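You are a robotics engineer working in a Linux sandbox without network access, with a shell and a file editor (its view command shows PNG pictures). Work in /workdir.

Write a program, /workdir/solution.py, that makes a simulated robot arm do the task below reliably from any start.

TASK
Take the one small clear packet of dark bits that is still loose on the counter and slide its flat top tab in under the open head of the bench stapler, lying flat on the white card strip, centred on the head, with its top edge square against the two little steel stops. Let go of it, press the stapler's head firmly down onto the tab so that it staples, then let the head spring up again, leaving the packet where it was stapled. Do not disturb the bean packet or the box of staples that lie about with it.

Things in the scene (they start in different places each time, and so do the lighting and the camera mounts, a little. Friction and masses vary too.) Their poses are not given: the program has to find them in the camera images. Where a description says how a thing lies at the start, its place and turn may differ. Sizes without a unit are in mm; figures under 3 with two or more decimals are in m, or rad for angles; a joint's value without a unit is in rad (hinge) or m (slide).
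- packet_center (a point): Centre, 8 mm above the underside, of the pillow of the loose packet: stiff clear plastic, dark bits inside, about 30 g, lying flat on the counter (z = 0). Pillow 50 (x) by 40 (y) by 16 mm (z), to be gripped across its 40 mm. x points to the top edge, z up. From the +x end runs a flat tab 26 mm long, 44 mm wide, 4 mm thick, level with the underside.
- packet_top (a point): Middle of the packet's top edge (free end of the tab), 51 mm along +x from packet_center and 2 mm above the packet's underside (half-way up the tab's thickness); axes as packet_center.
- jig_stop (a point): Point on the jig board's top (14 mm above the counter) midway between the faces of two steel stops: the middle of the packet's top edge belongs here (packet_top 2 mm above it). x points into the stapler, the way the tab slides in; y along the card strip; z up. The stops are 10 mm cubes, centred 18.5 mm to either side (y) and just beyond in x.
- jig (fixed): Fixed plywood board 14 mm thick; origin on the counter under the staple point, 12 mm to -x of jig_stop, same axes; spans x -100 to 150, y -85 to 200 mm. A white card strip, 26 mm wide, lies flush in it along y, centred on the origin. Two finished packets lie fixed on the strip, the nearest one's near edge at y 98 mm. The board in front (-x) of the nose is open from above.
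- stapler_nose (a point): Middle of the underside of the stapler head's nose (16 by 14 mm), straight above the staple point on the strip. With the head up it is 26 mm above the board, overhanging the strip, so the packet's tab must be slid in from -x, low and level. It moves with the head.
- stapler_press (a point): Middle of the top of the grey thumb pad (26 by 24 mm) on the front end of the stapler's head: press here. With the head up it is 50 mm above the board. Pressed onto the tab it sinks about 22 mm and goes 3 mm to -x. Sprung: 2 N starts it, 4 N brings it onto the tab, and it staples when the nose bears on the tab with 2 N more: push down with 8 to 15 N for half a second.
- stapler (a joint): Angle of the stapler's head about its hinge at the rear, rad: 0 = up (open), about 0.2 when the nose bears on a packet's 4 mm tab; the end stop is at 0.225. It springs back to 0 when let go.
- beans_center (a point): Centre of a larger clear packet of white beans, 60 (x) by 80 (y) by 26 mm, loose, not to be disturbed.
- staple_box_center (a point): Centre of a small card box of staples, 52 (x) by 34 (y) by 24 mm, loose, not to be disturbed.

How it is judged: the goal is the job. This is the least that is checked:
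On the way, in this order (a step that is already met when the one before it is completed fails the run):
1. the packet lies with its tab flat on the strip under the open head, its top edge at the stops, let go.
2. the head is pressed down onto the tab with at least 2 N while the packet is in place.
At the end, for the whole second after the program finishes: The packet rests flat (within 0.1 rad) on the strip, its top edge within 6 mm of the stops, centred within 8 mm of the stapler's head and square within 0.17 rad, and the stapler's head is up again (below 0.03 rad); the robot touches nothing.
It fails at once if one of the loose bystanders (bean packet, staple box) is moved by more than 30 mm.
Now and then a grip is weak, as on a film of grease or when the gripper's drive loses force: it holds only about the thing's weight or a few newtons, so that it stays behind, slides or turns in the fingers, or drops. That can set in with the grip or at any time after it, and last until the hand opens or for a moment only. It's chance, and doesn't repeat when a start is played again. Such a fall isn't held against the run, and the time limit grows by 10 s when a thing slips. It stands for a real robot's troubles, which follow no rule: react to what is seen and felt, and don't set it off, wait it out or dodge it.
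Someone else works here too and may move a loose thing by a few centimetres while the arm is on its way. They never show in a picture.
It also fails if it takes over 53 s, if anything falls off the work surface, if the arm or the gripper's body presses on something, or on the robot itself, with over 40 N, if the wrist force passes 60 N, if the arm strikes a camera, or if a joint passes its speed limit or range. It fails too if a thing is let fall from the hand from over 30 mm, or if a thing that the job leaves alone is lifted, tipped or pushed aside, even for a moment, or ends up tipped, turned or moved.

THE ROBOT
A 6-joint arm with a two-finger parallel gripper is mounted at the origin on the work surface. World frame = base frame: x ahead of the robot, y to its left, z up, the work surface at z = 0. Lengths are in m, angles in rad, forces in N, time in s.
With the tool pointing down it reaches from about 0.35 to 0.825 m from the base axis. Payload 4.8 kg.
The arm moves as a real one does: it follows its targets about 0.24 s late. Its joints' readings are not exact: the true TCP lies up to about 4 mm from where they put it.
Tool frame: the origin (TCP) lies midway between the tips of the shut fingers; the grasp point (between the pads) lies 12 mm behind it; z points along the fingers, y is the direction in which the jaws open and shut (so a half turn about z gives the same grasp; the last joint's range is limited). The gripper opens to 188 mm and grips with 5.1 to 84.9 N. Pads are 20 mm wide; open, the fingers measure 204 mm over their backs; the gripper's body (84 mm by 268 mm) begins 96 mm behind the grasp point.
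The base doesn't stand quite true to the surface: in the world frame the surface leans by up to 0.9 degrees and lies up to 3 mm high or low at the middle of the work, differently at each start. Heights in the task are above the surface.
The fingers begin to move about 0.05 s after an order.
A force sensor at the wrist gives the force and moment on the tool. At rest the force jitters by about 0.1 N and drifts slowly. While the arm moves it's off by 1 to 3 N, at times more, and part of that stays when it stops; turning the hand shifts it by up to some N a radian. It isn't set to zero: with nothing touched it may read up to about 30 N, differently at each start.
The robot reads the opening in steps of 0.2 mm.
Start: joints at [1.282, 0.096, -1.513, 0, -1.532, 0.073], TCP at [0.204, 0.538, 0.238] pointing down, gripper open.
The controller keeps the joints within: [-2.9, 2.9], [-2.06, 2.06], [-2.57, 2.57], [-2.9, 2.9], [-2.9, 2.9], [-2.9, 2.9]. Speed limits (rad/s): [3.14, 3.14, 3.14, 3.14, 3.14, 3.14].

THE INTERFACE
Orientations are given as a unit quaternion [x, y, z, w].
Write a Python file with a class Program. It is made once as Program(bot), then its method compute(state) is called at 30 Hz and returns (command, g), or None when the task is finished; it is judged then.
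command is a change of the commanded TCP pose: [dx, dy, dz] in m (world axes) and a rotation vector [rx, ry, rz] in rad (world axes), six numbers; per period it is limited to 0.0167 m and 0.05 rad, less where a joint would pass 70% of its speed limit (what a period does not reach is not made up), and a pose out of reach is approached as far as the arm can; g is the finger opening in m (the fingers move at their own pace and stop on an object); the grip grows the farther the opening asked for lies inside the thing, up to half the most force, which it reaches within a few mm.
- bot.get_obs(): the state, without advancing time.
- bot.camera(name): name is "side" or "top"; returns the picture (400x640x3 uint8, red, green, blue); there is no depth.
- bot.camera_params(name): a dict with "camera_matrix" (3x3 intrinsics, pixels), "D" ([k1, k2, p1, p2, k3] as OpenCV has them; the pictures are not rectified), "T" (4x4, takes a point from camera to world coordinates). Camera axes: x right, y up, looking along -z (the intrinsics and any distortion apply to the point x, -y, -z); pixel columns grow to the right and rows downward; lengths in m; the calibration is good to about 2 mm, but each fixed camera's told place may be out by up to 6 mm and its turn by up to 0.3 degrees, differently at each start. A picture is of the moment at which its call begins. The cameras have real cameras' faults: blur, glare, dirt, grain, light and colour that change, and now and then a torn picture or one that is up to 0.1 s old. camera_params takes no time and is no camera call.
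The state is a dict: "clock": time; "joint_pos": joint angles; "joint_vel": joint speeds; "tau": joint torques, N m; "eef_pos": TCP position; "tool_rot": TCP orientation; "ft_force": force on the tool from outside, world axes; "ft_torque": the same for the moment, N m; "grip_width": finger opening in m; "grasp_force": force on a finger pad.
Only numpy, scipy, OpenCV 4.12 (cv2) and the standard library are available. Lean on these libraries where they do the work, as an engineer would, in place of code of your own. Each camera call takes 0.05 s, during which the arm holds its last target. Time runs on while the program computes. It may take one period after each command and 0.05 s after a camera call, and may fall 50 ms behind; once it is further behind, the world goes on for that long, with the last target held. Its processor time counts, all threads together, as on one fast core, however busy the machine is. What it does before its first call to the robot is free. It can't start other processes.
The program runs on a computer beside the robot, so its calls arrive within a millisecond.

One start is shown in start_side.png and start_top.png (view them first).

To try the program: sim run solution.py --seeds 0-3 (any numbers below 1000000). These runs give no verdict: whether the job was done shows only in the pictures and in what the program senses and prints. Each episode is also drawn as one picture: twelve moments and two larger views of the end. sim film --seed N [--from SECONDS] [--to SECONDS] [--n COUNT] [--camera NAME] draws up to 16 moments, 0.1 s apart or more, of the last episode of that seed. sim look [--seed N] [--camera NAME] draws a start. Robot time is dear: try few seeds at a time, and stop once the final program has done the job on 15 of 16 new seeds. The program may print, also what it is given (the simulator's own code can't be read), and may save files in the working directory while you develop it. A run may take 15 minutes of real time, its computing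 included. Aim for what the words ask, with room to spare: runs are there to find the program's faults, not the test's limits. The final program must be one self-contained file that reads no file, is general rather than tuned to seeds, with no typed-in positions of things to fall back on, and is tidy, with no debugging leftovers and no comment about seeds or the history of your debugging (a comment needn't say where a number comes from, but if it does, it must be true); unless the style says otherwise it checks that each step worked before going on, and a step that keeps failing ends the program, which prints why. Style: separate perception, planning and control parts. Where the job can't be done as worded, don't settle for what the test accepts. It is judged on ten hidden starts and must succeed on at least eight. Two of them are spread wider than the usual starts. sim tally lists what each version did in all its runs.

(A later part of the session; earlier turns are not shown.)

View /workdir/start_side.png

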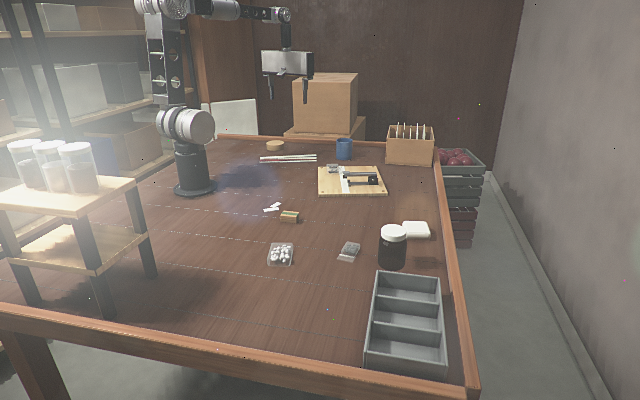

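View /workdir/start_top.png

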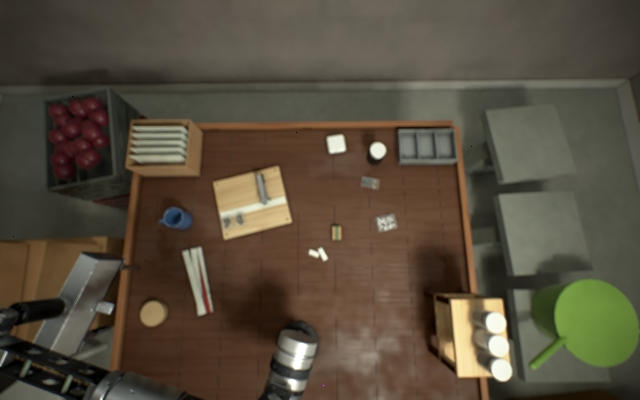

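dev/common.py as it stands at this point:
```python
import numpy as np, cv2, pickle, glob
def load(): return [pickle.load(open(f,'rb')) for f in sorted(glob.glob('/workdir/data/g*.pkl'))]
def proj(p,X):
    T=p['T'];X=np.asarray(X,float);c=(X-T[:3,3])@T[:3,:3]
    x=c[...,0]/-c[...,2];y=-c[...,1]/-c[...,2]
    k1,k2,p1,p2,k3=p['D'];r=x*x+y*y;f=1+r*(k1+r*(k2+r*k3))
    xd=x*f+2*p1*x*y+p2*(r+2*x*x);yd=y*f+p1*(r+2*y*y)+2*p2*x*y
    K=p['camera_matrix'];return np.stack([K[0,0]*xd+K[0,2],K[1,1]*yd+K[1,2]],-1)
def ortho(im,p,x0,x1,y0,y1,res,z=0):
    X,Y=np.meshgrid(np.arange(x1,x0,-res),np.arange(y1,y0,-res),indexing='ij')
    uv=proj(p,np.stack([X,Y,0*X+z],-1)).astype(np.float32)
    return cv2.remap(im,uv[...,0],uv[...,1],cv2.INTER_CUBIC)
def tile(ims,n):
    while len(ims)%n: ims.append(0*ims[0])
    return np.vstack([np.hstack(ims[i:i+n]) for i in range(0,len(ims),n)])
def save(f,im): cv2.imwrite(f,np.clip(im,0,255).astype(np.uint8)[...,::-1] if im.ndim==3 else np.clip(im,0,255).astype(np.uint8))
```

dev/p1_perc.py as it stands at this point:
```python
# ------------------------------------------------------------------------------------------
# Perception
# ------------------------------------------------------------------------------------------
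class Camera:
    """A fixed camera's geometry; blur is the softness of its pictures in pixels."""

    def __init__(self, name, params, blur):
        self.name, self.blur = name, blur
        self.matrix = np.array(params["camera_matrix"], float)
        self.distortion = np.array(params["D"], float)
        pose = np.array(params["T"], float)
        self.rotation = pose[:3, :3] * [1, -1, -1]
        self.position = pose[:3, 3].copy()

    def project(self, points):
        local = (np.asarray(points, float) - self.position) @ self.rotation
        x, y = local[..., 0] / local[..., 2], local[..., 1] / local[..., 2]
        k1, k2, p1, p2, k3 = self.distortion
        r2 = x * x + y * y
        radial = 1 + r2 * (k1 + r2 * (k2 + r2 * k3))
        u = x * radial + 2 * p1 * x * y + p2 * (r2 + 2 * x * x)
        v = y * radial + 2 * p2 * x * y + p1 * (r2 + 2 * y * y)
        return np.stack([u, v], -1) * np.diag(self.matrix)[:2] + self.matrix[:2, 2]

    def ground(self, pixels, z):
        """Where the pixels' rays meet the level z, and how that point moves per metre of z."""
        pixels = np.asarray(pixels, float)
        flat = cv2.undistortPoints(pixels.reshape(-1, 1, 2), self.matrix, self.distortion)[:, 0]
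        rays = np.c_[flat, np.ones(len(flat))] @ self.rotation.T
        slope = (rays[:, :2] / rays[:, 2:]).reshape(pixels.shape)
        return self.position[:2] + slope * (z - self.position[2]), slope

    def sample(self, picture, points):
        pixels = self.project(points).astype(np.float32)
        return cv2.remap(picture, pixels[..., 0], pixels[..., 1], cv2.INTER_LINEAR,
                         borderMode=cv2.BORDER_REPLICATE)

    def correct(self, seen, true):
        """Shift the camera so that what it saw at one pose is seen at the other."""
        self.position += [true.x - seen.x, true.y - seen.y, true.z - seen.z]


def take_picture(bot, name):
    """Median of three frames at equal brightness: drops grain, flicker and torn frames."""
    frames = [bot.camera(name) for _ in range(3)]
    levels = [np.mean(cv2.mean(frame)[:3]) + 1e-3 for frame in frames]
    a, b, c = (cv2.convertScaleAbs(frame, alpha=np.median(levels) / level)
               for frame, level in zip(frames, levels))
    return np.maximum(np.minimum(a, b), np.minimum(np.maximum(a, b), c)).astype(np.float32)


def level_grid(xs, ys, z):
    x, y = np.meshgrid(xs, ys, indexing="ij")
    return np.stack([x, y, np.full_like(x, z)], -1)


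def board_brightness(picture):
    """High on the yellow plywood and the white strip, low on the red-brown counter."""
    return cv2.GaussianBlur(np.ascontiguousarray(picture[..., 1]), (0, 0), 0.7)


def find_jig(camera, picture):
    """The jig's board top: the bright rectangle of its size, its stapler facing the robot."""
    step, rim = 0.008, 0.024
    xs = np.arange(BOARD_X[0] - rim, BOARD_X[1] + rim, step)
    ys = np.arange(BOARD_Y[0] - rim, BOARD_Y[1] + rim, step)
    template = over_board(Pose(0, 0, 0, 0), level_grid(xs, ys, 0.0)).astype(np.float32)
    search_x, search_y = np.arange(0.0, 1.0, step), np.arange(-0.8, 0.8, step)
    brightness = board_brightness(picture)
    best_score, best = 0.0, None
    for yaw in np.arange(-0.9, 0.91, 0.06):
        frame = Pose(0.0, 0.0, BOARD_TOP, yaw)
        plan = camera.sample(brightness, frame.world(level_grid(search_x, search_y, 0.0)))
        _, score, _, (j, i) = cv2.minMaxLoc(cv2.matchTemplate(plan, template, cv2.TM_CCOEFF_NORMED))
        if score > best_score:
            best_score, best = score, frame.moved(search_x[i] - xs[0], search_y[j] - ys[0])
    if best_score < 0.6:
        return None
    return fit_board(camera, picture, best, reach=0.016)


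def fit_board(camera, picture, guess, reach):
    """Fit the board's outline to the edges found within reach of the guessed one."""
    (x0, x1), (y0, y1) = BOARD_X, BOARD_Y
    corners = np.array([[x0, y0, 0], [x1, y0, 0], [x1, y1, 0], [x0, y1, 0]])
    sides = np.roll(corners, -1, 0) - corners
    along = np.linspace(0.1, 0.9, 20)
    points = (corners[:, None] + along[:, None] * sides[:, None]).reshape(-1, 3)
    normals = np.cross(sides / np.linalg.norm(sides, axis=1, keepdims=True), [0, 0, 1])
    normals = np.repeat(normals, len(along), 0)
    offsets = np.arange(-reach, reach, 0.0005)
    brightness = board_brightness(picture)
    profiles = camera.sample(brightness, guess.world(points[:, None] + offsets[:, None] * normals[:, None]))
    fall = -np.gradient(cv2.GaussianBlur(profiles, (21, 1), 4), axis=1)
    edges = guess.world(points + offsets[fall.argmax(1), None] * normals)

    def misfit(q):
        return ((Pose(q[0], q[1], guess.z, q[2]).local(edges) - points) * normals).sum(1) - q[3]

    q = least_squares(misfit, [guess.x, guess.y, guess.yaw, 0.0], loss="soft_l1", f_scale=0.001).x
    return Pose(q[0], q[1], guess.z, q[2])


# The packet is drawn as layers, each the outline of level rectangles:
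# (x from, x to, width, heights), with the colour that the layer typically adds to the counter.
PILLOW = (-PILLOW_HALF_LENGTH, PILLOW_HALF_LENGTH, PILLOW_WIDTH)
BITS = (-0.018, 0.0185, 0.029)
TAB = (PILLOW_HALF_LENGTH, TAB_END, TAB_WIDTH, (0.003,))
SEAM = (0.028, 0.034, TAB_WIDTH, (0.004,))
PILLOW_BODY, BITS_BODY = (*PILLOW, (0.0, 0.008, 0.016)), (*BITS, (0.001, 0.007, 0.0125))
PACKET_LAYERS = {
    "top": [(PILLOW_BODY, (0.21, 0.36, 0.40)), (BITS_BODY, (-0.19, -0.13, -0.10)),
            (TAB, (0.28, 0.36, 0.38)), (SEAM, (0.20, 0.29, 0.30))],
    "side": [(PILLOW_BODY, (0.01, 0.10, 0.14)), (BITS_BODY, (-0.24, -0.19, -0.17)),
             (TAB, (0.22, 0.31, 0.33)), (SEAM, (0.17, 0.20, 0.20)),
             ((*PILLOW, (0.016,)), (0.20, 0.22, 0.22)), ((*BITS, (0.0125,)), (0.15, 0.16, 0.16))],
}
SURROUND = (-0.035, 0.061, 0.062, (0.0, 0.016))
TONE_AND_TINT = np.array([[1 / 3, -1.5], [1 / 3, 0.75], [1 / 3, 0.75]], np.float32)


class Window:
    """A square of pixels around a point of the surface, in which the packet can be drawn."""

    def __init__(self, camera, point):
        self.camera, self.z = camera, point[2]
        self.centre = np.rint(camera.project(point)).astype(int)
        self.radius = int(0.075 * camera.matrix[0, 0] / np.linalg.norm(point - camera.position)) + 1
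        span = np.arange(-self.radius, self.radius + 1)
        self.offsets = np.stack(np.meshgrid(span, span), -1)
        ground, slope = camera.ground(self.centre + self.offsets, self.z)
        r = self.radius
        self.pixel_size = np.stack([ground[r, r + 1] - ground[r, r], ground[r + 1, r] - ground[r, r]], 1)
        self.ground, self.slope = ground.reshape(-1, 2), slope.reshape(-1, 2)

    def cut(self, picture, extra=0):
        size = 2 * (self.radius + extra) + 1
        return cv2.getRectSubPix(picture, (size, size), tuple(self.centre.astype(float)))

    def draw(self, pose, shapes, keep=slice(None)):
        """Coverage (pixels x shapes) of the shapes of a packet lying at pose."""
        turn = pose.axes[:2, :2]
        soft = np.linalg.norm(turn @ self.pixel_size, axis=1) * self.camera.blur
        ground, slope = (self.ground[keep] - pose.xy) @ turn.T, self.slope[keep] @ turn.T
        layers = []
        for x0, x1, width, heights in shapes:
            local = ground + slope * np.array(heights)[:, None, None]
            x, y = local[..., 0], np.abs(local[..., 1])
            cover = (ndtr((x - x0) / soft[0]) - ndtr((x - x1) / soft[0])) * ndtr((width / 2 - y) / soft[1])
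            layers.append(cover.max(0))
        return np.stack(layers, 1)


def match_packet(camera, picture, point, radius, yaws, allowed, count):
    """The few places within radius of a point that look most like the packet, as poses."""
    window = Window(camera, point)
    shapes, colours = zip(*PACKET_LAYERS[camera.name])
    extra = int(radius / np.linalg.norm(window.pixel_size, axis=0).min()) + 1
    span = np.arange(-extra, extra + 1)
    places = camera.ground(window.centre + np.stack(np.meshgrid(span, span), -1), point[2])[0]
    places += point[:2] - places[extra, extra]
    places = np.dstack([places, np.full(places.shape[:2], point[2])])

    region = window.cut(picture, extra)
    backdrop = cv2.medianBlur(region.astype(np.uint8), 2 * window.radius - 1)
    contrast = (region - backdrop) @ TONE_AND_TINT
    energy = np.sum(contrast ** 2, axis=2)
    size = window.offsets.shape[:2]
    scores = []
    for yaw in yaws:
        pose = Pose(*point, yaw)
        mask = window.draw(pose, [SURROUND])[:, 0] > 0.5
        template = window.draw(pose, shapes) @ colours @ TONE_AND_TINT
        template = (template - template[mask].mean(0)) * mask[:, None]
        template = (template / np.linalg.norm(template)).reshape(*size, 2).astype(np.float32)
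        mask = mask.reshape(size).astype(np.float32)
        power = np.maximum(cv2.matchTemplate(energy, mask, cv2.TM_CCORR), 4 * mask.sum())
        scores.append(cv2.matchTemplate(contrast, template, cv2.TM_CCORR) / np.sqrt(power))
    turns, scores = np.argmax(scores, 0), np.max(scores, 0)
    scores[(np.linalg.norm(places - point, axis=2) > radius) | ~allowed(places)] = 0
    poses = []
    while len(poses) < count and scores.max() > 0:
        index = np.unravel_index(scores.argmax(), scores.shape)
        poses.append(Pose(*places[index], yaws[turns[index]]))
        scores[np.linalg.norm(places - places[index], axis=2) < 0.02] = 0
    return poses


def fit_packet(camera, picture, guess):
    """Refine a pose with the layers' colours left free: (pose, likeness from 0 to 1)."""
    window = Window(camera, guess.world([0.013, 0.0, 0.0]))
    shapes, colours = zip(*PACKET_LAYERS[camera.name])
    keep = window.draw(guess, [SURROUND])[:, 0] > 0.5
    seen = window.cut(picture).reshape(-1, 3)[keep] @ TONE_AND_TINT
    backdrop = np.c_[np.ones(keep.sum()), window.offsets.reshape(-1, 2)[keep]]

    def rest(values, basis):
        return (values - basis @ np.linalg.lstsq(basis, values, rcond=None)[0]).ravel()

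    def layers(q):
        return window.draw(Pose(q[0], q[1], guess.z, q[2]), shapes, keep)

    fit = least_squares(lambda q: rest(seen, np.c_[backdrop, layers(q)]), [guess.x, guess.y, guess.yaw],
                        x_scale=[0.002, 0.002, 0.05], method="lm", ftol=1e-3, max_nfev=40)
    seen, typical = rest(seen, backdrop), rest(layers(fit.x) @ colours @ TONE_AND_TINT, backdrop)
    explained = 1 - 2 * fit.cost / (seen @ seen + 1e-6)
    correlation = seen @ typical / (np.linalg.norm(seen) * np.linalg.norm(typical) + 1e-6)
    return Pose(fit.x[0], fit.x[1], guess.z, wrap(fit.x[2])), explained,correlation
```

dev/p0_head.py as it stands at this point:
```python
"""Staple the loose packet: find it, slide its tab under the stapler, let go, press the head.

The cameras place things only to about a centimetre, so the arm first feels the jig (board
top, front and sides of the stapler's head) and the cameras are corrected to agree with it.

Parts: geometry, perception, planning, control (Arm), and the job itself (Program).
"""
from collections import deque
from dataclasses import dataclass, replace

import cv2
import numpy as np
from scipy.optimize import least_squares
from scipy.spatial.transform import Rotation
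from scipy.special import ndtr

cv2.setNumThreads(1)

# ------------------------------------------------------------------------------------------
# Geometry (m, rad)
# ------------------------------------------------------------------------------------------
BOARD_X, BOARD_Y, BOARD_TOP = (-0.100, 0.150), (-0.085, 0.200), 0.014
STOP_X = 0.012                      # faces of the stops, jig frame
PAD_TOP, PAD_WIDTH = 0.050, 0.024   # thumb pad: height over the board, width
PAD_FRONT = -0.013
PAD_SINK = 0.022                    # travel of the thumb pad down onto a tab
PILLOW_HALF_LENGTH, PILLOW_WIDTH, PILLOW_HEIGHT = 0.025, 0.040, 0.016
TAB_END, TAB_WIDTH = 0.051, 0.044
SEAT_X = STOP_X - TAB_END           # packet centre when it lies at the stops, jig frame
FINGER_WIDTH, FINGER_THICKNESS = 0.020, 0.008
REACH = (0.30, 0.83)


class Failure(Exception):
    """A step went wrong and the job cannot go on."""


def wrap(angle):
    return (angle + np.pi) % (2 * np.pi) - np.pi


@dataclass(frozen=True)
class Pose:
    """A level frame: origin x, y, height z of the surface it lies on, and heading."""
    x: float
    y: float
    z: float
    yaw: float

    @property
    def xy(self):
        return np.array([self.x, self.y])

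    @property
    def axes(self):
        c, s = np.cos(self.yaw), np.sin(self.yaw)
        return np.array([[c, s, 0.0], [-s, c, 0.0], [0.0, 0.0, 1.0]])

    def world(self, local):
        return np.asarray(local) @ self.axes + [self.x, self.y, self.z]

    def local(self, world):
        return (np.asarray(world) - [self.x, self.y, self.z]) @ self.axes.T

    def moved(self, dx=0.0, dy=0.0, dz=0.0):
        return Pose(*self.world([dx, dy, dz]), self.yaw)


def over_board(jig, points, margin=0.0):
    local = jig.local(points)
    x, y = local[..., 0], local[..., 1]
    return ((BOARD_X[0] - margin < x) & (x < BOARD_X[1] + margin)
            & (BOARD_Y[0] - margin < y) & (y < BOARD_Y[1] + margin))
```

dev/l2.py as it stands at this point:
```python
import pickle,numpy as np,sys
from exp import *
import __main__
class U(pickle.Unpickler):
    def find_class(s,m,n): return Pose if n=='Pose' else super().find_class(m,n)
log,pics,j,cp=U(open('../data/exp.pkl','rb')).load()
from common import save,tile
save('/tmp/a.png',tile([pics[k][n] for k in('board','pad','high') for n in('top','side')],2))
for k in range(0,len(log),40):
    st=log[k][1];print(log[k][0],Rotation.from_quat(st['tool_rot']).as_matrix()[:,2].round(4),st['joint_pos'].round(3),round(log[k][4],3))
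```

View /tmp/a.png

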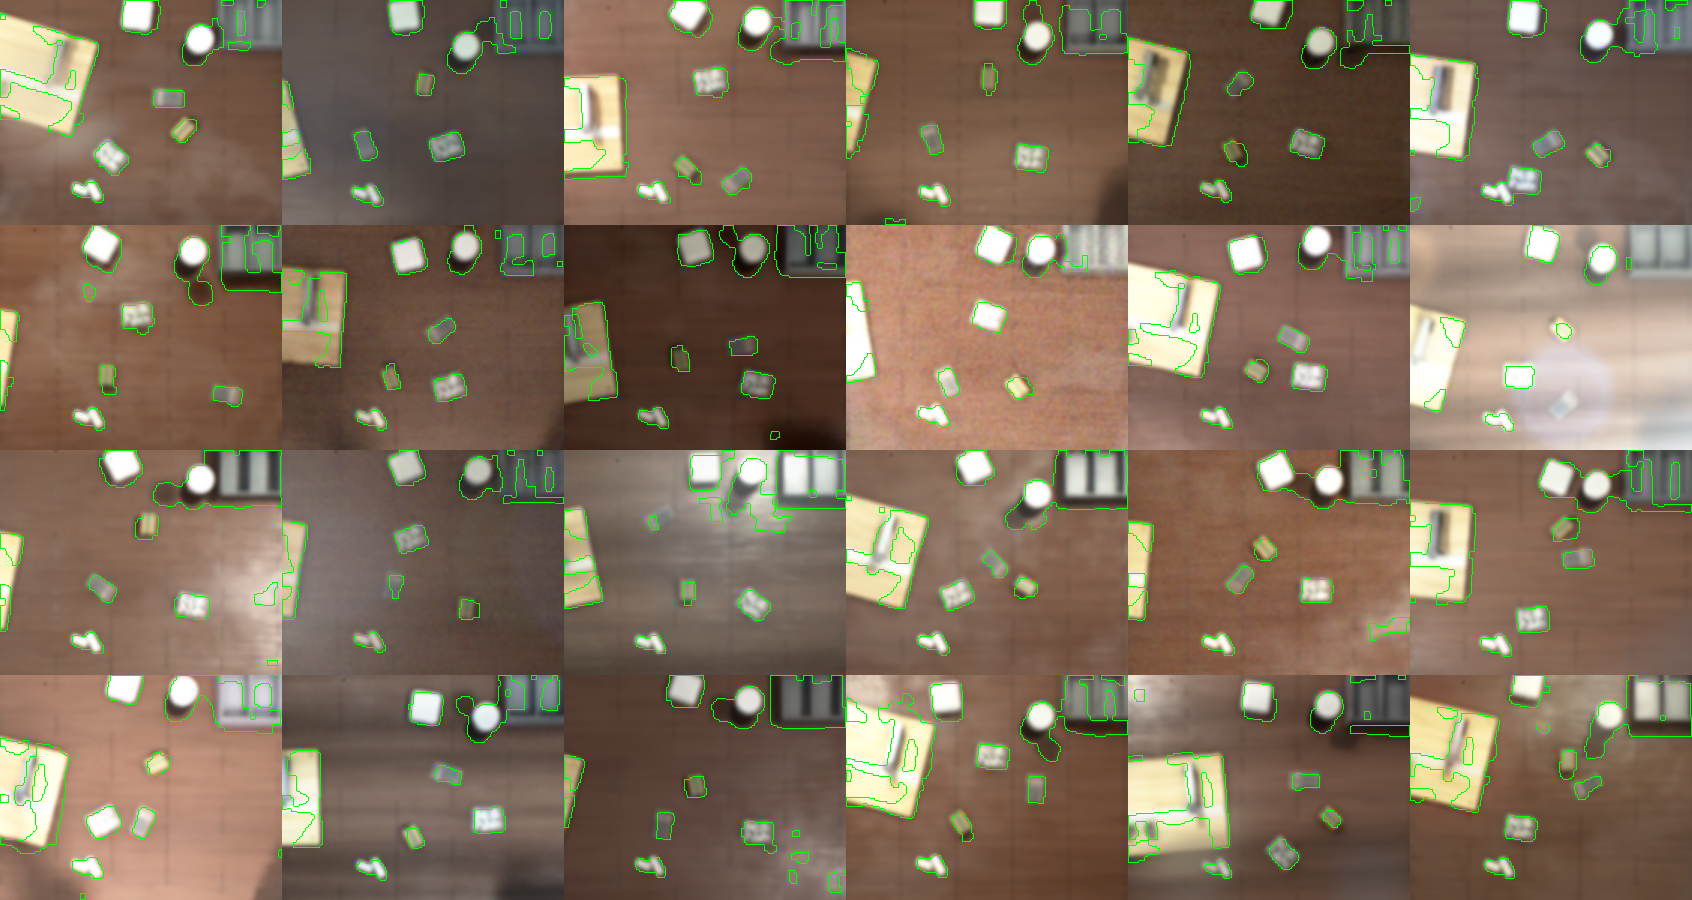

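```bash
cd /workdir/dev; python3 - <<'E'
s=open('p1_perc.py').read()
s=s.replace("wrap(fit.x[2])), explained,correlation","wrap(fit.x[2])), (explained + 2 * correlation) / 3")
s+='''def find_on_counter(camera, picture, point, radius, allowed, count=3):
    """The most packet-like thing on the counter within radius of a point: (pose, likeness)."""
    yaws = np.arange(24) * np.pi / 12
    guesses = match_packet(camera, picture, point, radius, yaws, allowed, count)
    return max((fit_packet(camera, picture, guess) for guess in guesses),
               key=lambda fit: fit[1], default=(None, 0.0))


def find_clutter(camera, picture, counter_z):
    """Points on everything that stands out from the counter."""
    grid = level_grid(np.arange(0.2, 0.86, 0.004), np.arange(-0.65, 0.4, 0.004), counter_z + 0.015)
    plan = cv2.GaussianBlur(camera.sample(picture, grid), (0, 0), 0.8)
    contrast = np.abs(plan - cv2.medianBlur(plan.astype(np.uint8), 41)).max(2)
    mask = (contrast > max(14, 4 * np.median(contrast))).astype(np.uint8)
    mask = cv2.morphologyEx(mask, cv2.MORPH_CLOSE, np.ones((3, 3)))
    return grid[cv2.morphologyEx(mask, cv2.MORPH_OPEN, np.ones((3, 3))) > 0]


def hidden_by_arm(camera, tool, points):
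    """Which points the hand and forearm hide from a camera when the TCP is at the pose tool."""
    def box(frame, *ranges):
        return frame.world(np.stack(np.meshgrid(*ranges), -1).reshape(-1, 3))

    wrist = replace(tool, yaw=np.arctan2(tool.y, tool.x))
    base = Pose(0.0, 0.0, 0.0, wrist.yaw)
    wrist_joint = box(wrist, (-0.05, 0.05), (-0.04, 0.05), (0.31, 0.40))
    parts = [box(tool, (-0.015, 0.015), (-0.045, 0.045), (0.0, 0.11)),
             box(tool, (-0.045, 0.045), (-0.137, 0.137), (0.105, 0.20)),
             box(wrist, (-0.045, 0.045), (-0.045, 0.085), (0.20, 0.40)),
             np.r_[wrist_joint, box(base, (0.05, 0.15), (-0.03, 0.08), (0.65, 0.78))]]
    mask = np.zeros((400, 640), np.uint8)
    for part in parts:
        cv2.fillConvexPoly(mask, cv2.convexHull(np.rint(camera.project(part)).astype(np.int32)), 1)
    pixels = np.clip(np.rint(camera.project(points)).astype(int), 0, [639, 399])
    return mask[pixels[..., 1], pixels[..., 0]] > 0


'''
open('p1_perc.py','w').write(s)
s=open('p0_head.py').read()
s=s.replace("from scipy.spatial.transform","from scipy.spatial import cKDTree\nfrom scipy.spatial.transform").replace("from collections import deque\n","")
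open('p0_head.py','w').write(s)
E
cat > p2_plan.py <<'E'
# ------------------------------------------------------------------------------------------
# Planning
# ------------------------------------------------------------------------------------------
WRIST_RANGE = 2.85          # usable range of the last joint
STAGE_X = SEAT_X - 0.040    # packet centre where it is set down ahead of the stapler, jig frame


def wrist_limited(xy, yaw):
    """The tool heading nearest to yaw that the last joint allows at a place."""
    azimuth = np.arctan2(xy[1], xy[0])
    return float(np.clip(yaw, azimuth - WRIST_RANGE, azimuth + WRIST_RANGE))


def plan_headings(packet, jig, tool_yaw):
    """Tool headings for gripping and for setting down, and the turn that the wrist leaves undone."""
    turn = wrap(jig.yaw - packet.yaw)
    ends = [jig.world([STAGE_X, 0, 0]), jig.world([SEAT_X, 0, 0])]
    options = []
    for half_turns in range(-2, 3):
        grip = packet.yaw + half_turns * np.pi
        if wrist_limited(packet.xy, grip) != grip:
            continue
        for wanted in (grip + turn, grip + turn - np.copysign(2 * np.pi, turn)):
            place = wrist_limited(ends[0], wrist_limited(ends[1], wanted))
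            undone = abs(wanted - place)
            cost = abs(grip - tool_yaw) + abs(place - grip) + 100 * undone
            options.append((cost, grip, place, undone))
    return min(options)[1:]


def plan_grip(packet, obstacles):
    """Where along the pillow to grip, and the opening, that leave most room inside and out."""
    local = packet.local(obstacles)
    best_room, best = -np.inf, None
    for along in (0.0, -0.005, 0.005):
        for gap in (0.014, 0.012, 0.010, 0.008, 0.006):
            opening = PILLOW_WIDTH + 2 * gap
            dx = np.abs(local[:, 0] - along) - FINGER_WIDTH / 2
            dy = np.abs(local[:, 1]) - opening / 2 - FINGER_THICKNESS
            outside = np.hypot(np.maximum(dx, 0), np.maximum(dy, 0)).min(initial=1.0)
            room = min(gap, outside) - 0.2 * abs(along)
            if room > best_room:
                best_room, best = room, (along, opening)
    return best


def plan_route(start, goal, clutter, jig):
    """Corner of a two-leg route that misses the stapler and passes over little else."""
    stapler = jig.world(level_grid(np.arange(PAD_FRONT, BOARD_X[1], 0.01), [-0.015, 0.015], 0.0))
    stapler, clutter = cKDTree(stapler.reshape(-1, 3)[:, :2]), cKDTree(clutter[:, :2])
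    start, goal = start[:2], goal[:2]
    span = np.arange(-0.21, 0.22, 0.03)
    corners = (start + goal) / 2 + level_grid(span, span, 0.0).reshape(-1, 3)[:, :2]
    share = np.linspace(0, 1, 12)[:, None, None]
    cost = np.zeros(len(corners))
    for end in (start, goal):
        points = corners + share * (end - corners)
        radius = np.linalg.norm(points, axis=2)
        penalty = (12 * np.maximum(1 - clutter.query(points, distance_upper_bound=0.06)[0] / 0.06, 0)
                   + 200 * np.maximum(1 - stapler.query(points)[0] / 0.068, 0)
                   + 200 * ((radius < REACH[0] + 0.04) | (radius > REACH[1] - 0.05)))
        cost += np.linalg.norm(end - corners, axis=1) * (1 + penalty.mean(0))
    return corners[cost.argmin()]


def plan_viewpoint(camera, tool, point, radius):
    """The nearest tool pose, at the same height, that leaves the camera a view around a point."""
    around = point + level_grid([-radius, 0, radius], [-radius, 0, radius], 0.0)
    distance, azimuth = np.linalg.norm(tool.xy), np.arctan2(tool.y, tool.x)
    moves = [(out, left) for out in np.arange(0, 0.13, 0.04) for left in np.arange(0, 0.45, 0.04)]
    for out, left in sorted(moves, key=lambda move: np.hypot(*move)):
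        r, a = min(distance + out, max(distance, REACH[1] - 0.1)), azimuth + left / distance
        view = replace(tool, x=r * np.cos(a), y=r * np.sin(a))
        if not hidden_by_arm(camera, view, around).any():
            break
    return view


E
cat > p3_ctrl.py <<'E'
# ------------------------------------------------------------------------------------------
# Control
# ------------------------------------------------------------------------------------------
PERIOD = 1 / 30
DOWN = np.array([0.0, 0.0, -1.0])


class Arm:
    """Motions with the tool pointing down. Each is a generator of one command per period."""

    def __init__(self, state):
        self.target = np.array(state["eef_pos"], float)
        self.target_yaw = 0.0
        self.sag = np.zeros(3)      # measured position less the commanded one, at rest
        self.opening = state["grip_width"]
        self.position = self.target.copy()
        self.clock = state["clock"] - PERIOD
        self.sense(state)
        self.target_yaw = self.yaw

    def sense(self, state):
        position = np.array(state["eef_pos"], float)
        self.speed = np.linalg.norm(position - self.position) / max(state["clock"] - self.clock, PERIOD)
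        self.position, self.clock = position, state["clock"]
        axis = Rotation.from_quat(state["tool_rot"]).as_matrix()[:, 0]
        self.yaw = self.target_yaw + wrap(np.arctan2(axis[1], axis[0]) - self.target_yaw)
        self.force = np.array(state["ft_force"], float)
        self.width, self.pad_force = state["grip_width"], state["grasp_force"]

    @property
    def pose(self):
        return Pose(*self.position, self.yaw)

    @property
    def goal(self):
        """Where the TCP will come to rest if nothing is in its way."""
        return self.target + self.sag

    def step(self, shift=(0.0, 0.0, 0.0), turn=0.0):
        self.target = self.target + shift
        self.target_yaw += turn
        return np.r_[shift, 0.0, 0.0, turn]

    def wait(self, seconds):
        for _ in range(round(seconds / PERIOD)):
            yield self.step()

    def settle(self, learn=True):
        """Wait until the arm has caught up; when it hangs free, learn its sag."""
        yield from self.wait(0.3)
        for _ in range(30):
            if self.speed < 0.008:
                break
            yield self.step()
        if learn:
            self.sag = self.position - self.target

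    def move(self, *points, yaw=None, speed=0.4, stop=lambda: False):
        """Follow straight legs with rounded corners, turning on the way. False if stopped."""
        points = np.array([self.goal, *points])
        turn = wrist_limited(points[-1], self.target_yaw if yaw is None else yaw) - self.target_yaw
        lengths = np.r_[0, np.cumsum(np.linalg.norm(np.diff(points, axis=0), axis=1) + 1e-9)]
        count = int(max(lengths[-1] / speed, abs(turn) / 1.45) / PERIOD) + 1
        marks = np.linspace(0, lengths[-1], count + 1)
        path = [np.interp(marks, lengths, column) for column in (*points.T, turn * lengths / lengths[-1])]
        ramp = 3 if lengths[-1] < 0.025 else 7
        for row in np.transpose([np.convolve(np.diff(column), np.ones(ramp) / ramp) for column in path]):
            if stop():
                return False
            yield self.step(row[:3], row[3])
        return True

    def halt(self, retreat=(0.0, 0.0, 0.0)):
        """Pull the target back at once to where the TCP is, plus a small retreat."""
        shift = self.position + retreat - self.goal
        count = int(np.linalg.norm(shift) / 0.012) + 1
        for _ in range(count):
            yield self.step(shift / count)

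    def probe(self, direction, distance, speed, retreat=0.001, holding=False, zero=None):
        """Advance until something is felt, then ease off. Returns the place of contact, or None."""
        zero = self.force if zero is None else zero
        end = self.goal + distance * direction
        for _ in range(round((distance / speed + 0.5) / PERIOD)):
            if (zero - self.force) @ direction > 4.0 or (not holding and self.pad_force > 1.0):
                contact = self.position
                yield from self.halt(-retreat * direction)
                return contact
            yield self.step(direction * min(speed * PERIOD, (end - self.goal) @ direction))
        return None

    def set_fingers(self, opening):
        """Open or close, and wait until the fingers have arrived or stopped on something."""
        self.opening = opening
        yield from self.wait(0.1)
        for _ in range(30):
            before = self.width
            yield self.step()
            if abs(self.width - before) < 0.0005:
                break

    def pinch(self, across, width):
        """Close slowly round a fixed thing of known width. Returns its middle, or None."""
        zero = self.force
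        while self.opening > width - 0.008:
            push = (self.force - zero) @ across
            if abs(push) > 2.5 or self.pad_force > 5.0:
                return self.position + across * np.sign(push) * max(self.width - width, 0.0) / 2
            self.opening -= 0.045 * PERIOD
            yield self.step()
        return None

    def press(self, depth_z, force, seconds):
        """Go down to depth_z, then bear down with a force for a time. True if it was held."""
        zero, held = self.force, 0.0

        def load():
            return (self.force - zero)[2]

        yield from self.move(np.r_[self.goal[:2], depth_z], speed=0.035, stop=lambda: load() > 7.5)
        if load() > 7.5:
            yield from self.halt(0.002 * DOWN)
        yield from self.wait(0.3)
        for _ in range(round(4.0 / PERIOD)):
            held = held + PERIOD if abs(load() - force) < 3.0 else 0.0
            if held >= seconds:
                return True
            yield self.step(DOWN * np.clip(0.0004 * (force - load()), -0.01, 0.004) * PERIOD)
        return False


E
cat > p4_job.py <<'E'
# ------------------------------------------------------------------------------------------
# The job
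# ------------------------------------------------------------------------------------------
ATTEMPTS = 5
TRAVEL_HEIGHT = 0.075   # fingertips over the board when the hand is empty
HOVER_HEIGHT = 0.075    # fingertips over the counter at the last look before a grip
CARRY_HEIGHT = 0.045    # packet's underside over the counter
TIP_HEIGHT = 0.002      # fingertips over the surface at the grip
SQUEEZE = PILLOW_WIDTH - 0.012
MIN_LIKENESS = {"top": 0.78, "side": 0.66}


class Program:
    def __init__(self, bot):
        self.bot = bot
        self.top = Camera("top", bot.camera_params("top"), blur=0.94)
        self.side = Camera("side", bot.camera_params("side"), blur=0.5)
        self.arm = Arm(bot.get_obs())
        self.jig = None
        self.empty_board = None
        self.clutter = np.zeros((0, 3))
        self.steps = self.run()

    def compute(self, state):
        self.arm.sense(state)
        try:
            command = next(self.steps, None)
        except Failure as failure:
            self.say(f"giving up: {failure}")
            return None
        return None if command is None else (command, self.arm.opening)

    def say(self, text):
        print(f"[{self.arm.clock:5.1f} s] {text}")

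    def run(self):
        self.look_for_jig()
        yield from self.feel_jig()
        packet = yield from self.survey()
        for _ in range(ATTEMPTS):
            expected = yield from self.deliver(packet)
            packet = yield from self.find_again(expected)
            if self.is_seated(packet):
                break
        else:
            raise Failure(f"the packet is not at the stops after {ATTEMPTS} attempts")
        yield from self.staple()
        packet = yield from self.find_again(packet)
        if not self.is_seated(packet):
            raise Failure("the packet moved while it was stapled")
        self.say("stapled")

    # ---- finding things ----

    @property
    def counter_z(self):
        return self.jig.z - BOARD_TOP

    def look_for_jig(self):
        for _ in range(3):
            self.empty_board = take_picture(self.bot, "top")
            self.jig = find_jig(self.top, self.empty_board)
            if self.jig is not None:
                return
        raise Failure("the jig is not to be seen")

    def feel_jig(self):
        """Touch the head's sides, the board and the stops; correct the jig and the cameras."""
        arm, seen = self.arm, self.jig
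        ahead, across = seen.axes[:2]
        arm.opening = 0.064
        yield from arm.move(seen.world([-0.006, 0, 0.095]), yaw=seen.yaw)
        yield from arm.move(seen.world([-0.006, 0, 0.030]), speed=0.15)
        yield from arm.settle()
        middle = yield from arm.pinch(across, PAD_WIDTH)
        if middle is None:
            raise Failure("the stapler's head was not felt where it was seen")
        y = seen.local(middle)[1]
        arm.opening = max(arm.width + 0.006, 0.036)
        yield from arm.move(seen.world([-0.012, y, 0.014]), speed=0.1)
        arm.opening = 0.036
        yield from arm.wait(0.3)
        board = yield from arm.probe(DOWN, 0.028, 0.018, retreat=0.004)
        if board is None:
            raise Failure("the board was not felt under the stapler")
        yield from arm.wait(0.4)
        stops = yield from arm.probe(ahead, 0.032, 0.018, retreat=0.004)
        if stops is None:
            raise Failure("the stops were not felt")
        x = seen.local(stops)[0] + FINGER_WIDTH / 2 - STOP_X
        self.jig = seen.moved(x, y, board[2] - seen.z)
        self.top.correct(seen, self.jig)
        self.say(f"jig felt {np.round(1000 * seen.local(self.jig.world([0, 0, 0])), 1)} mm from where it was seen")
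        arm.opening = 0.05
        yield from arm.wait(0.15)

    def rise(self):
        arm = self.arm
        yield from arm.move(np.r_[arm.goal[:2], max(arm.goal[2], self.jig.z + TRAVEL_HEIGHT)], speed=0.2)

    def clear_view(self, point, radius):
        """Lift the empty hand and take it out of the top camera's view of a place."""
        arm = self.arm
        yield from self.rise()
        view = plan_viewpoint(self.top, Pose(*arm.goal, arm.target_yaw), point, radius)
        yield from arm.move(view.world([0, 0, 0]))
        yield from arm.wait(0.35)

    def on_open_counter(self, points):
        radius = np.linalg.norm(points[..., :2], axis=-1)
        return ((REACH[0] < radius) & (radius < REACH[1]) & (points[..., 0] > 0.15)
                & ~over_board(self.jig, points, 0.01))

    def survey(self):
        """Search the whole counter for the packet, then look at it and its neighbours afresh."""
        yield from self.rise()
        centre = np.array([np.mean(REACH), 0.0, self.counter_z])
        packet, likeness = find_on_counter(self.top, self.empty_board, centre, 0.6, self.on_open_counter, 6)
        self.clutter = self.clutter_around(self.empty_board, packet)
        self.say(f"survey {packet} {likeness:.2f}")
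        if likeness < MIN_LIKENESS["top"]:
            raise Failure("the loose packet is not to be seen")
        return (yield from self.find_again(packet))

    def clutter_around(self, picture, packet):
        points = find_clutter(self.top, picture, self.counter_z)
        local = packet.local(points)
        on_packet = (np.abs(local[:, 0] - 0.013) < 0.048) & (np.abs(local[:, 1]) < 0.032)
        return points[~on_packet & ~over_board(self.jig, points, 0.012)]

    def find_again(self, expected):
        """Look from above for the packet near where it should be."""
        point = expected.world([0, 0, 0])
        if over_board(self.jig, point):
            yield from self.clear_view(point, 0.035)
            picture = take_picture(self.bot, "top")
            return expected
        yield from self.clear_view(point + [0, 0, 0], 0.07)
        picture = take_picture(self.bot, "top")
        point[2] = self.counter_z
        packet, likeness = find_on_counter(self.top, picture, point, 0.09, self.on_open_counter)
        self.say(f"again {packet} {likeness:.2f}")
        if likeness < MIN_LIKENESS["top"]:
            raise Failure("the packet is lost from sight")
        fresh = self.clutter_around(picture, packet)
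        self.clutter = np.r_[self.clutter[hidden_by_arm(self.top, self.arm.pose, self.clutter)],
                             fresh[~hidden_by_arm(self.top, self.arm.pose, fresh)]]
        self.align_side_camera(packet)
        return packet

    def look_from_side(self, packet, radius):
        seen, likeness = find_on_counter(self.side, take_picture(self.bot, "side"),
                                         packet.world([0, 0, 0]), radius, self.on_open_counter, 2)
        self.say(f"side {seen} {likeness:.2f}")
        return seen if likeness > MIN_LIKENESS["side"] else None

    def align_side_camera(self, packet):
        """Make the side camera agree with the top one, as it alone sees under the hand."""
        seen = self.look_from_side(packet, 0.04)
        self.side_aligned = seen is not None and abs(wrap(seen.yaw - packet.yaw)) < 0.2
        if self.side_aligned:
            self.side.correct(seen, packet)

    def is_seated(self, packet):
        x, y, _ = self.jig.local(packet.world([0, 0, 0]))
        return abs(x - SEAT_X) < 0.004 and abs(y) < 0.005 and abs(wrap(packet.yaw - self.jig.yaw)) < 0.12

    # ---- handling the packet ----

    def deliver(self, packet):
        """One try at taking the packet to the stops. Returns where it should now lie."""
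        arm = self.arm
        packet, along, place_yaw, undone = yield from self.reach_for(packet)
        if not (yield from self.grip(packet)):
            arm.opening = max(arm.opening, 0.066)
            return packet
        twist = packet.yaw - arm.yaw
        tip_height = arm.position[2] - self.surface_z
        if (yield from self.carry(packet, along, place_yaw)):
            if (yield from self.set_down(tip_height)) and undone < 0.03:
                yield from self.slide_in(along)
        else:
            self.say("the packet slipped or was obstructed on the way")
            if self.holding():
                yield from self.set_down(tip_height)
        lying = Pose(*arm.position[:2], packet.z, wrap(arm.yaw + twist)).moved(-along)
        yield from arm.set_fingers(0.06)
        return replace(lying, z=self.jig.z if over_board(self.jig, lying.world([0, 0, 0])) else self.counter_z)

    def holding(self):
        return abs(self.arm.width - PILLOW_WIDTH) < 0.006

    def reach_for(self, packet):
        """Bring the open hand over the packet, following it if it has been moved meanwhile."""
        arm = self.arm
        on_board = over_board(self.jig, packet.world([0, 0, 0]))
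        for _ in range(3):
            grip_yaw, place_yaw, undone = plan_headings(packet, self.jig, arm.target_yaw)
            along, arm.opening = plan_grip(packet, self.clutter)
            above = packet.world([along, 0, TRAVEL_HEIGHT if on_board else HOVER_HEIGHT])
            level = np.r_[above[:2], max(arm.goal[2], above[2])]
            yield from arm.move(level, above, yaw=grip_yaw)
            yield from arm.wait(0.2)
            seen = self.look_from_side(packet, 0.08) if self.side_aligned and not on_board else None
            if seen is None or (np.linalg.norm(seen.xy - packet.xy) < 0.005
                                and abs(wrap(seen.yaw - packet.yaw)) < 0.15):
                break
            self.say("the packet has been moved")
            packet = seen
        self.along = along
        return packet, along, place_yaw, undone

    def grip(self, packet):
        """Feel for the surface beside the packet and close on the pillow. True if it is held."""
        arm = self.arm
        yield from arm.move(packet.world([self.along, 0, 0.030]), speed=0.15)
        yield from arm.wait(0.25)
        contact = yield from arm.probe(DOWN, 0.042, 0.022, retreat=TIP_HEIGHT)
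        if contact is None or contact[2] > packet.z + 0.010:
            self.say("the fingers did not come down beside the packet")
            return False
        self.surface_z = contact[2]
        opening = arm.opening
        yield from arm.wait(0.3)
        for _ in range(2):
            yield from arm.set_fingers(SQUEEZE)
            yield from arm.wait(0.1)
            if self.holding() and arm.pad_force > 15:
                return True
            self.say(f"poor grip: {1000 * arm.width:.0f} mm, {arm.pad_force:.0f} N")
            yield from arm.set_fingers(opening)
        return False

    def carry(self, packet, along, place_yaw):
        """Take the packet low over the counter to the front of the stapler. True if it arrived."""
        arm = self.arm
        x, y, _ = self.jig.local(packet.world([0, 0, 0]))
        in_lane = BOARD_X[0] < x < 0 and abs(y) < 0.04
        z = arm.goal[2] + 0.006 if in_lane else max(self.surface_z, self.counter_z) + CARRY_HEIGHT
        stage = np.r_[self.jig.world([STAGE_X + along, 0, 0])[:2], z]
        route = [stage] if in_lane else [np.r_[plan_route(arm.goal, stage, self.clutter, self.jig), z], stage]
        zero = arm.force

        def trouble():
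            return not self.holding() or np.linalg.norm(arm.force - zero) > 12

        arrived = ((yield from arm.move(np.r_[arm.goal[:2], z], speed=0.12, stop=trouble))
                   and (yield from arm.move(*route, yaw=place_yaw, speed=0.3, stop=trouble)))
        if not arrived:
            yield from arm.halt()
        yield from arm.settle(learn=arrived)
        if arrived:
            yield from arm.move(stage)
        return arrived and self.holding()

    def set_down(self, tip_height):
        """Lower until the packet rests. True if it is on the board and still level in the hand."""
        arm = self.arm
        contact = yield from arm.probe(DOWN, arm.goal[2] - self.counter_z + 0.008, 0.022,
                                       retreat=0.0012, holding=True)
        yield from arm.wait(0.4)
        error = None if contact is None else contact[2] - self.jig.z - tip_height
        self.say(f"set down {error} tip {tip_height}")
        return error is not None and abs(error) < 0.003 and self.holding()

    def slide_in(self, along):
        """Slide the tab under the head until the stops are felt."""
        arm = self.arm
        ahead, zero = self.jig.axes[0], arm.force
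        near = np.r_[self.jig.world([SEAT_X + along - 0.010, 0, 0])[:2], arm.goal[2]]
        yield from arm.move(near, speed=0.04, stop=lambda: (zero - arm.force) @ ahead > 4.0)
        contact = yield from arm.probe(ahead, 0.022, 0.015, retreat=0.0, holding=True, zero=zero)
        yield from arm.wait(0.2)
        self.say(f"slide {None if contact is None else self.jig.local(contact) - [SEAT_X + along, 0, 0]}")

    # ---- stapling ----

    def staple(self):
        arm, jig = self.arm, self.jig
        arm.opening = 0.0
        yield from arm.move(jig.world([-0.001, 0, TRAVEL_HEIGHT]), jig.world([-0.001, 0, PAD_TOP + 0.008]), speed=0.25)
        yield from arm.settle()
        yield from arm.move(jig.world([-0.001, 0, PAD_TOP + 0.006]))
        held = yield from arm.press(jig.z + PAD_TOP - PAD_SINK + 0.001, force=11.5, seconds=0.7)
        self.say(f"press {held} {jig.local(arm.position)}")
        yield from arm.move(jig.world([-0.001, 0, PAD_TOP + 0.008]), speed=0.06)
E
cat > dbg.py <<'E'


import pickle as _pk, time as _t
_PICS=[];_tp=take_picture
def take_picture(bot,name):
    im=_tp(bot,name);_PICS.append((name,_P[0].arm.clock,im.astype(np.uint8),tuple(_P[0].arm.position)+(_P[0].arm.yaw,),{'top':_P[0].top,'side':_P[0].side}[name].position.copy()));return im
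_P=[None];_Base=Program
class Program(_Base):
    def __init__(s,bot):
        _P[0]=s;_PICS.clear();super().__init__(bot);s.log=[];s.name='/workdir/data/r%d.pkl'%(_t.time_ns()//1000%10**11);print(s.name)
    def compute(s,st):
        r=super().compute(st)
        g=s.steps;tag=[]
        while g is not None and g.gi_frame is not None: tag.append(g.gi_code.co_name);g=g.gi_yieldfrom
        s.log.append(('/'.join(tag[1:]),st,s.arm.goal.copy(),s.arm.opening))
        if r is None or (st['clock']>52 and len(s.log)%30==0):
            j=s.jig;_pk.dump((s.log,_PICS,(j.x,j.y,j.z,j.yaw),{n:s.bot.camera_params(n) for n in('top','side')}),open(s.name,'wb'))
        return r
E
cat > mk.sh <<'E'
cd /workdir/dev; cat p0_head.py p1_perc.py p2_plan.py p3_ctrl.py p4_job.py > ../solution.py; cp ../solution.py sol.py; cat sol.py dbg.py > run.py
E
sh mk.sh; sed -n '1,6p' l1.py > l2.py; cat >> l2.py <<'E'
from common import save,tile
import sol
c=sol.Camera('top',cp['top'],1);U_,V_=np.meshgrid(np.arange(640),np.arange(400));g=c.ground(np.stack([U_,V_],-1),0)[0];g=np.dstack([g,0*g[...,0]])
ims=[]
for k,p in(('board',[-.043,0,.018]),('high',[.003,0,.128])):
    m=sol.hidden_by_arm(c,sol.Pose(*j.world(p),j.yaw),g).astype(np.uint8);o=pics[k]['top'].astype(np.uint8).copy()
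    cv2.drawContours(o,cv2.findContours(m,1,1)[0],-1,(0,255,0),1);ims.append(cv2.resize(o[100:,140:400],None,fx=3,fy=3))
save('/tmp/a.png',tile(ims,2))
E
python3 l2.py
```

View /tmp/a.png

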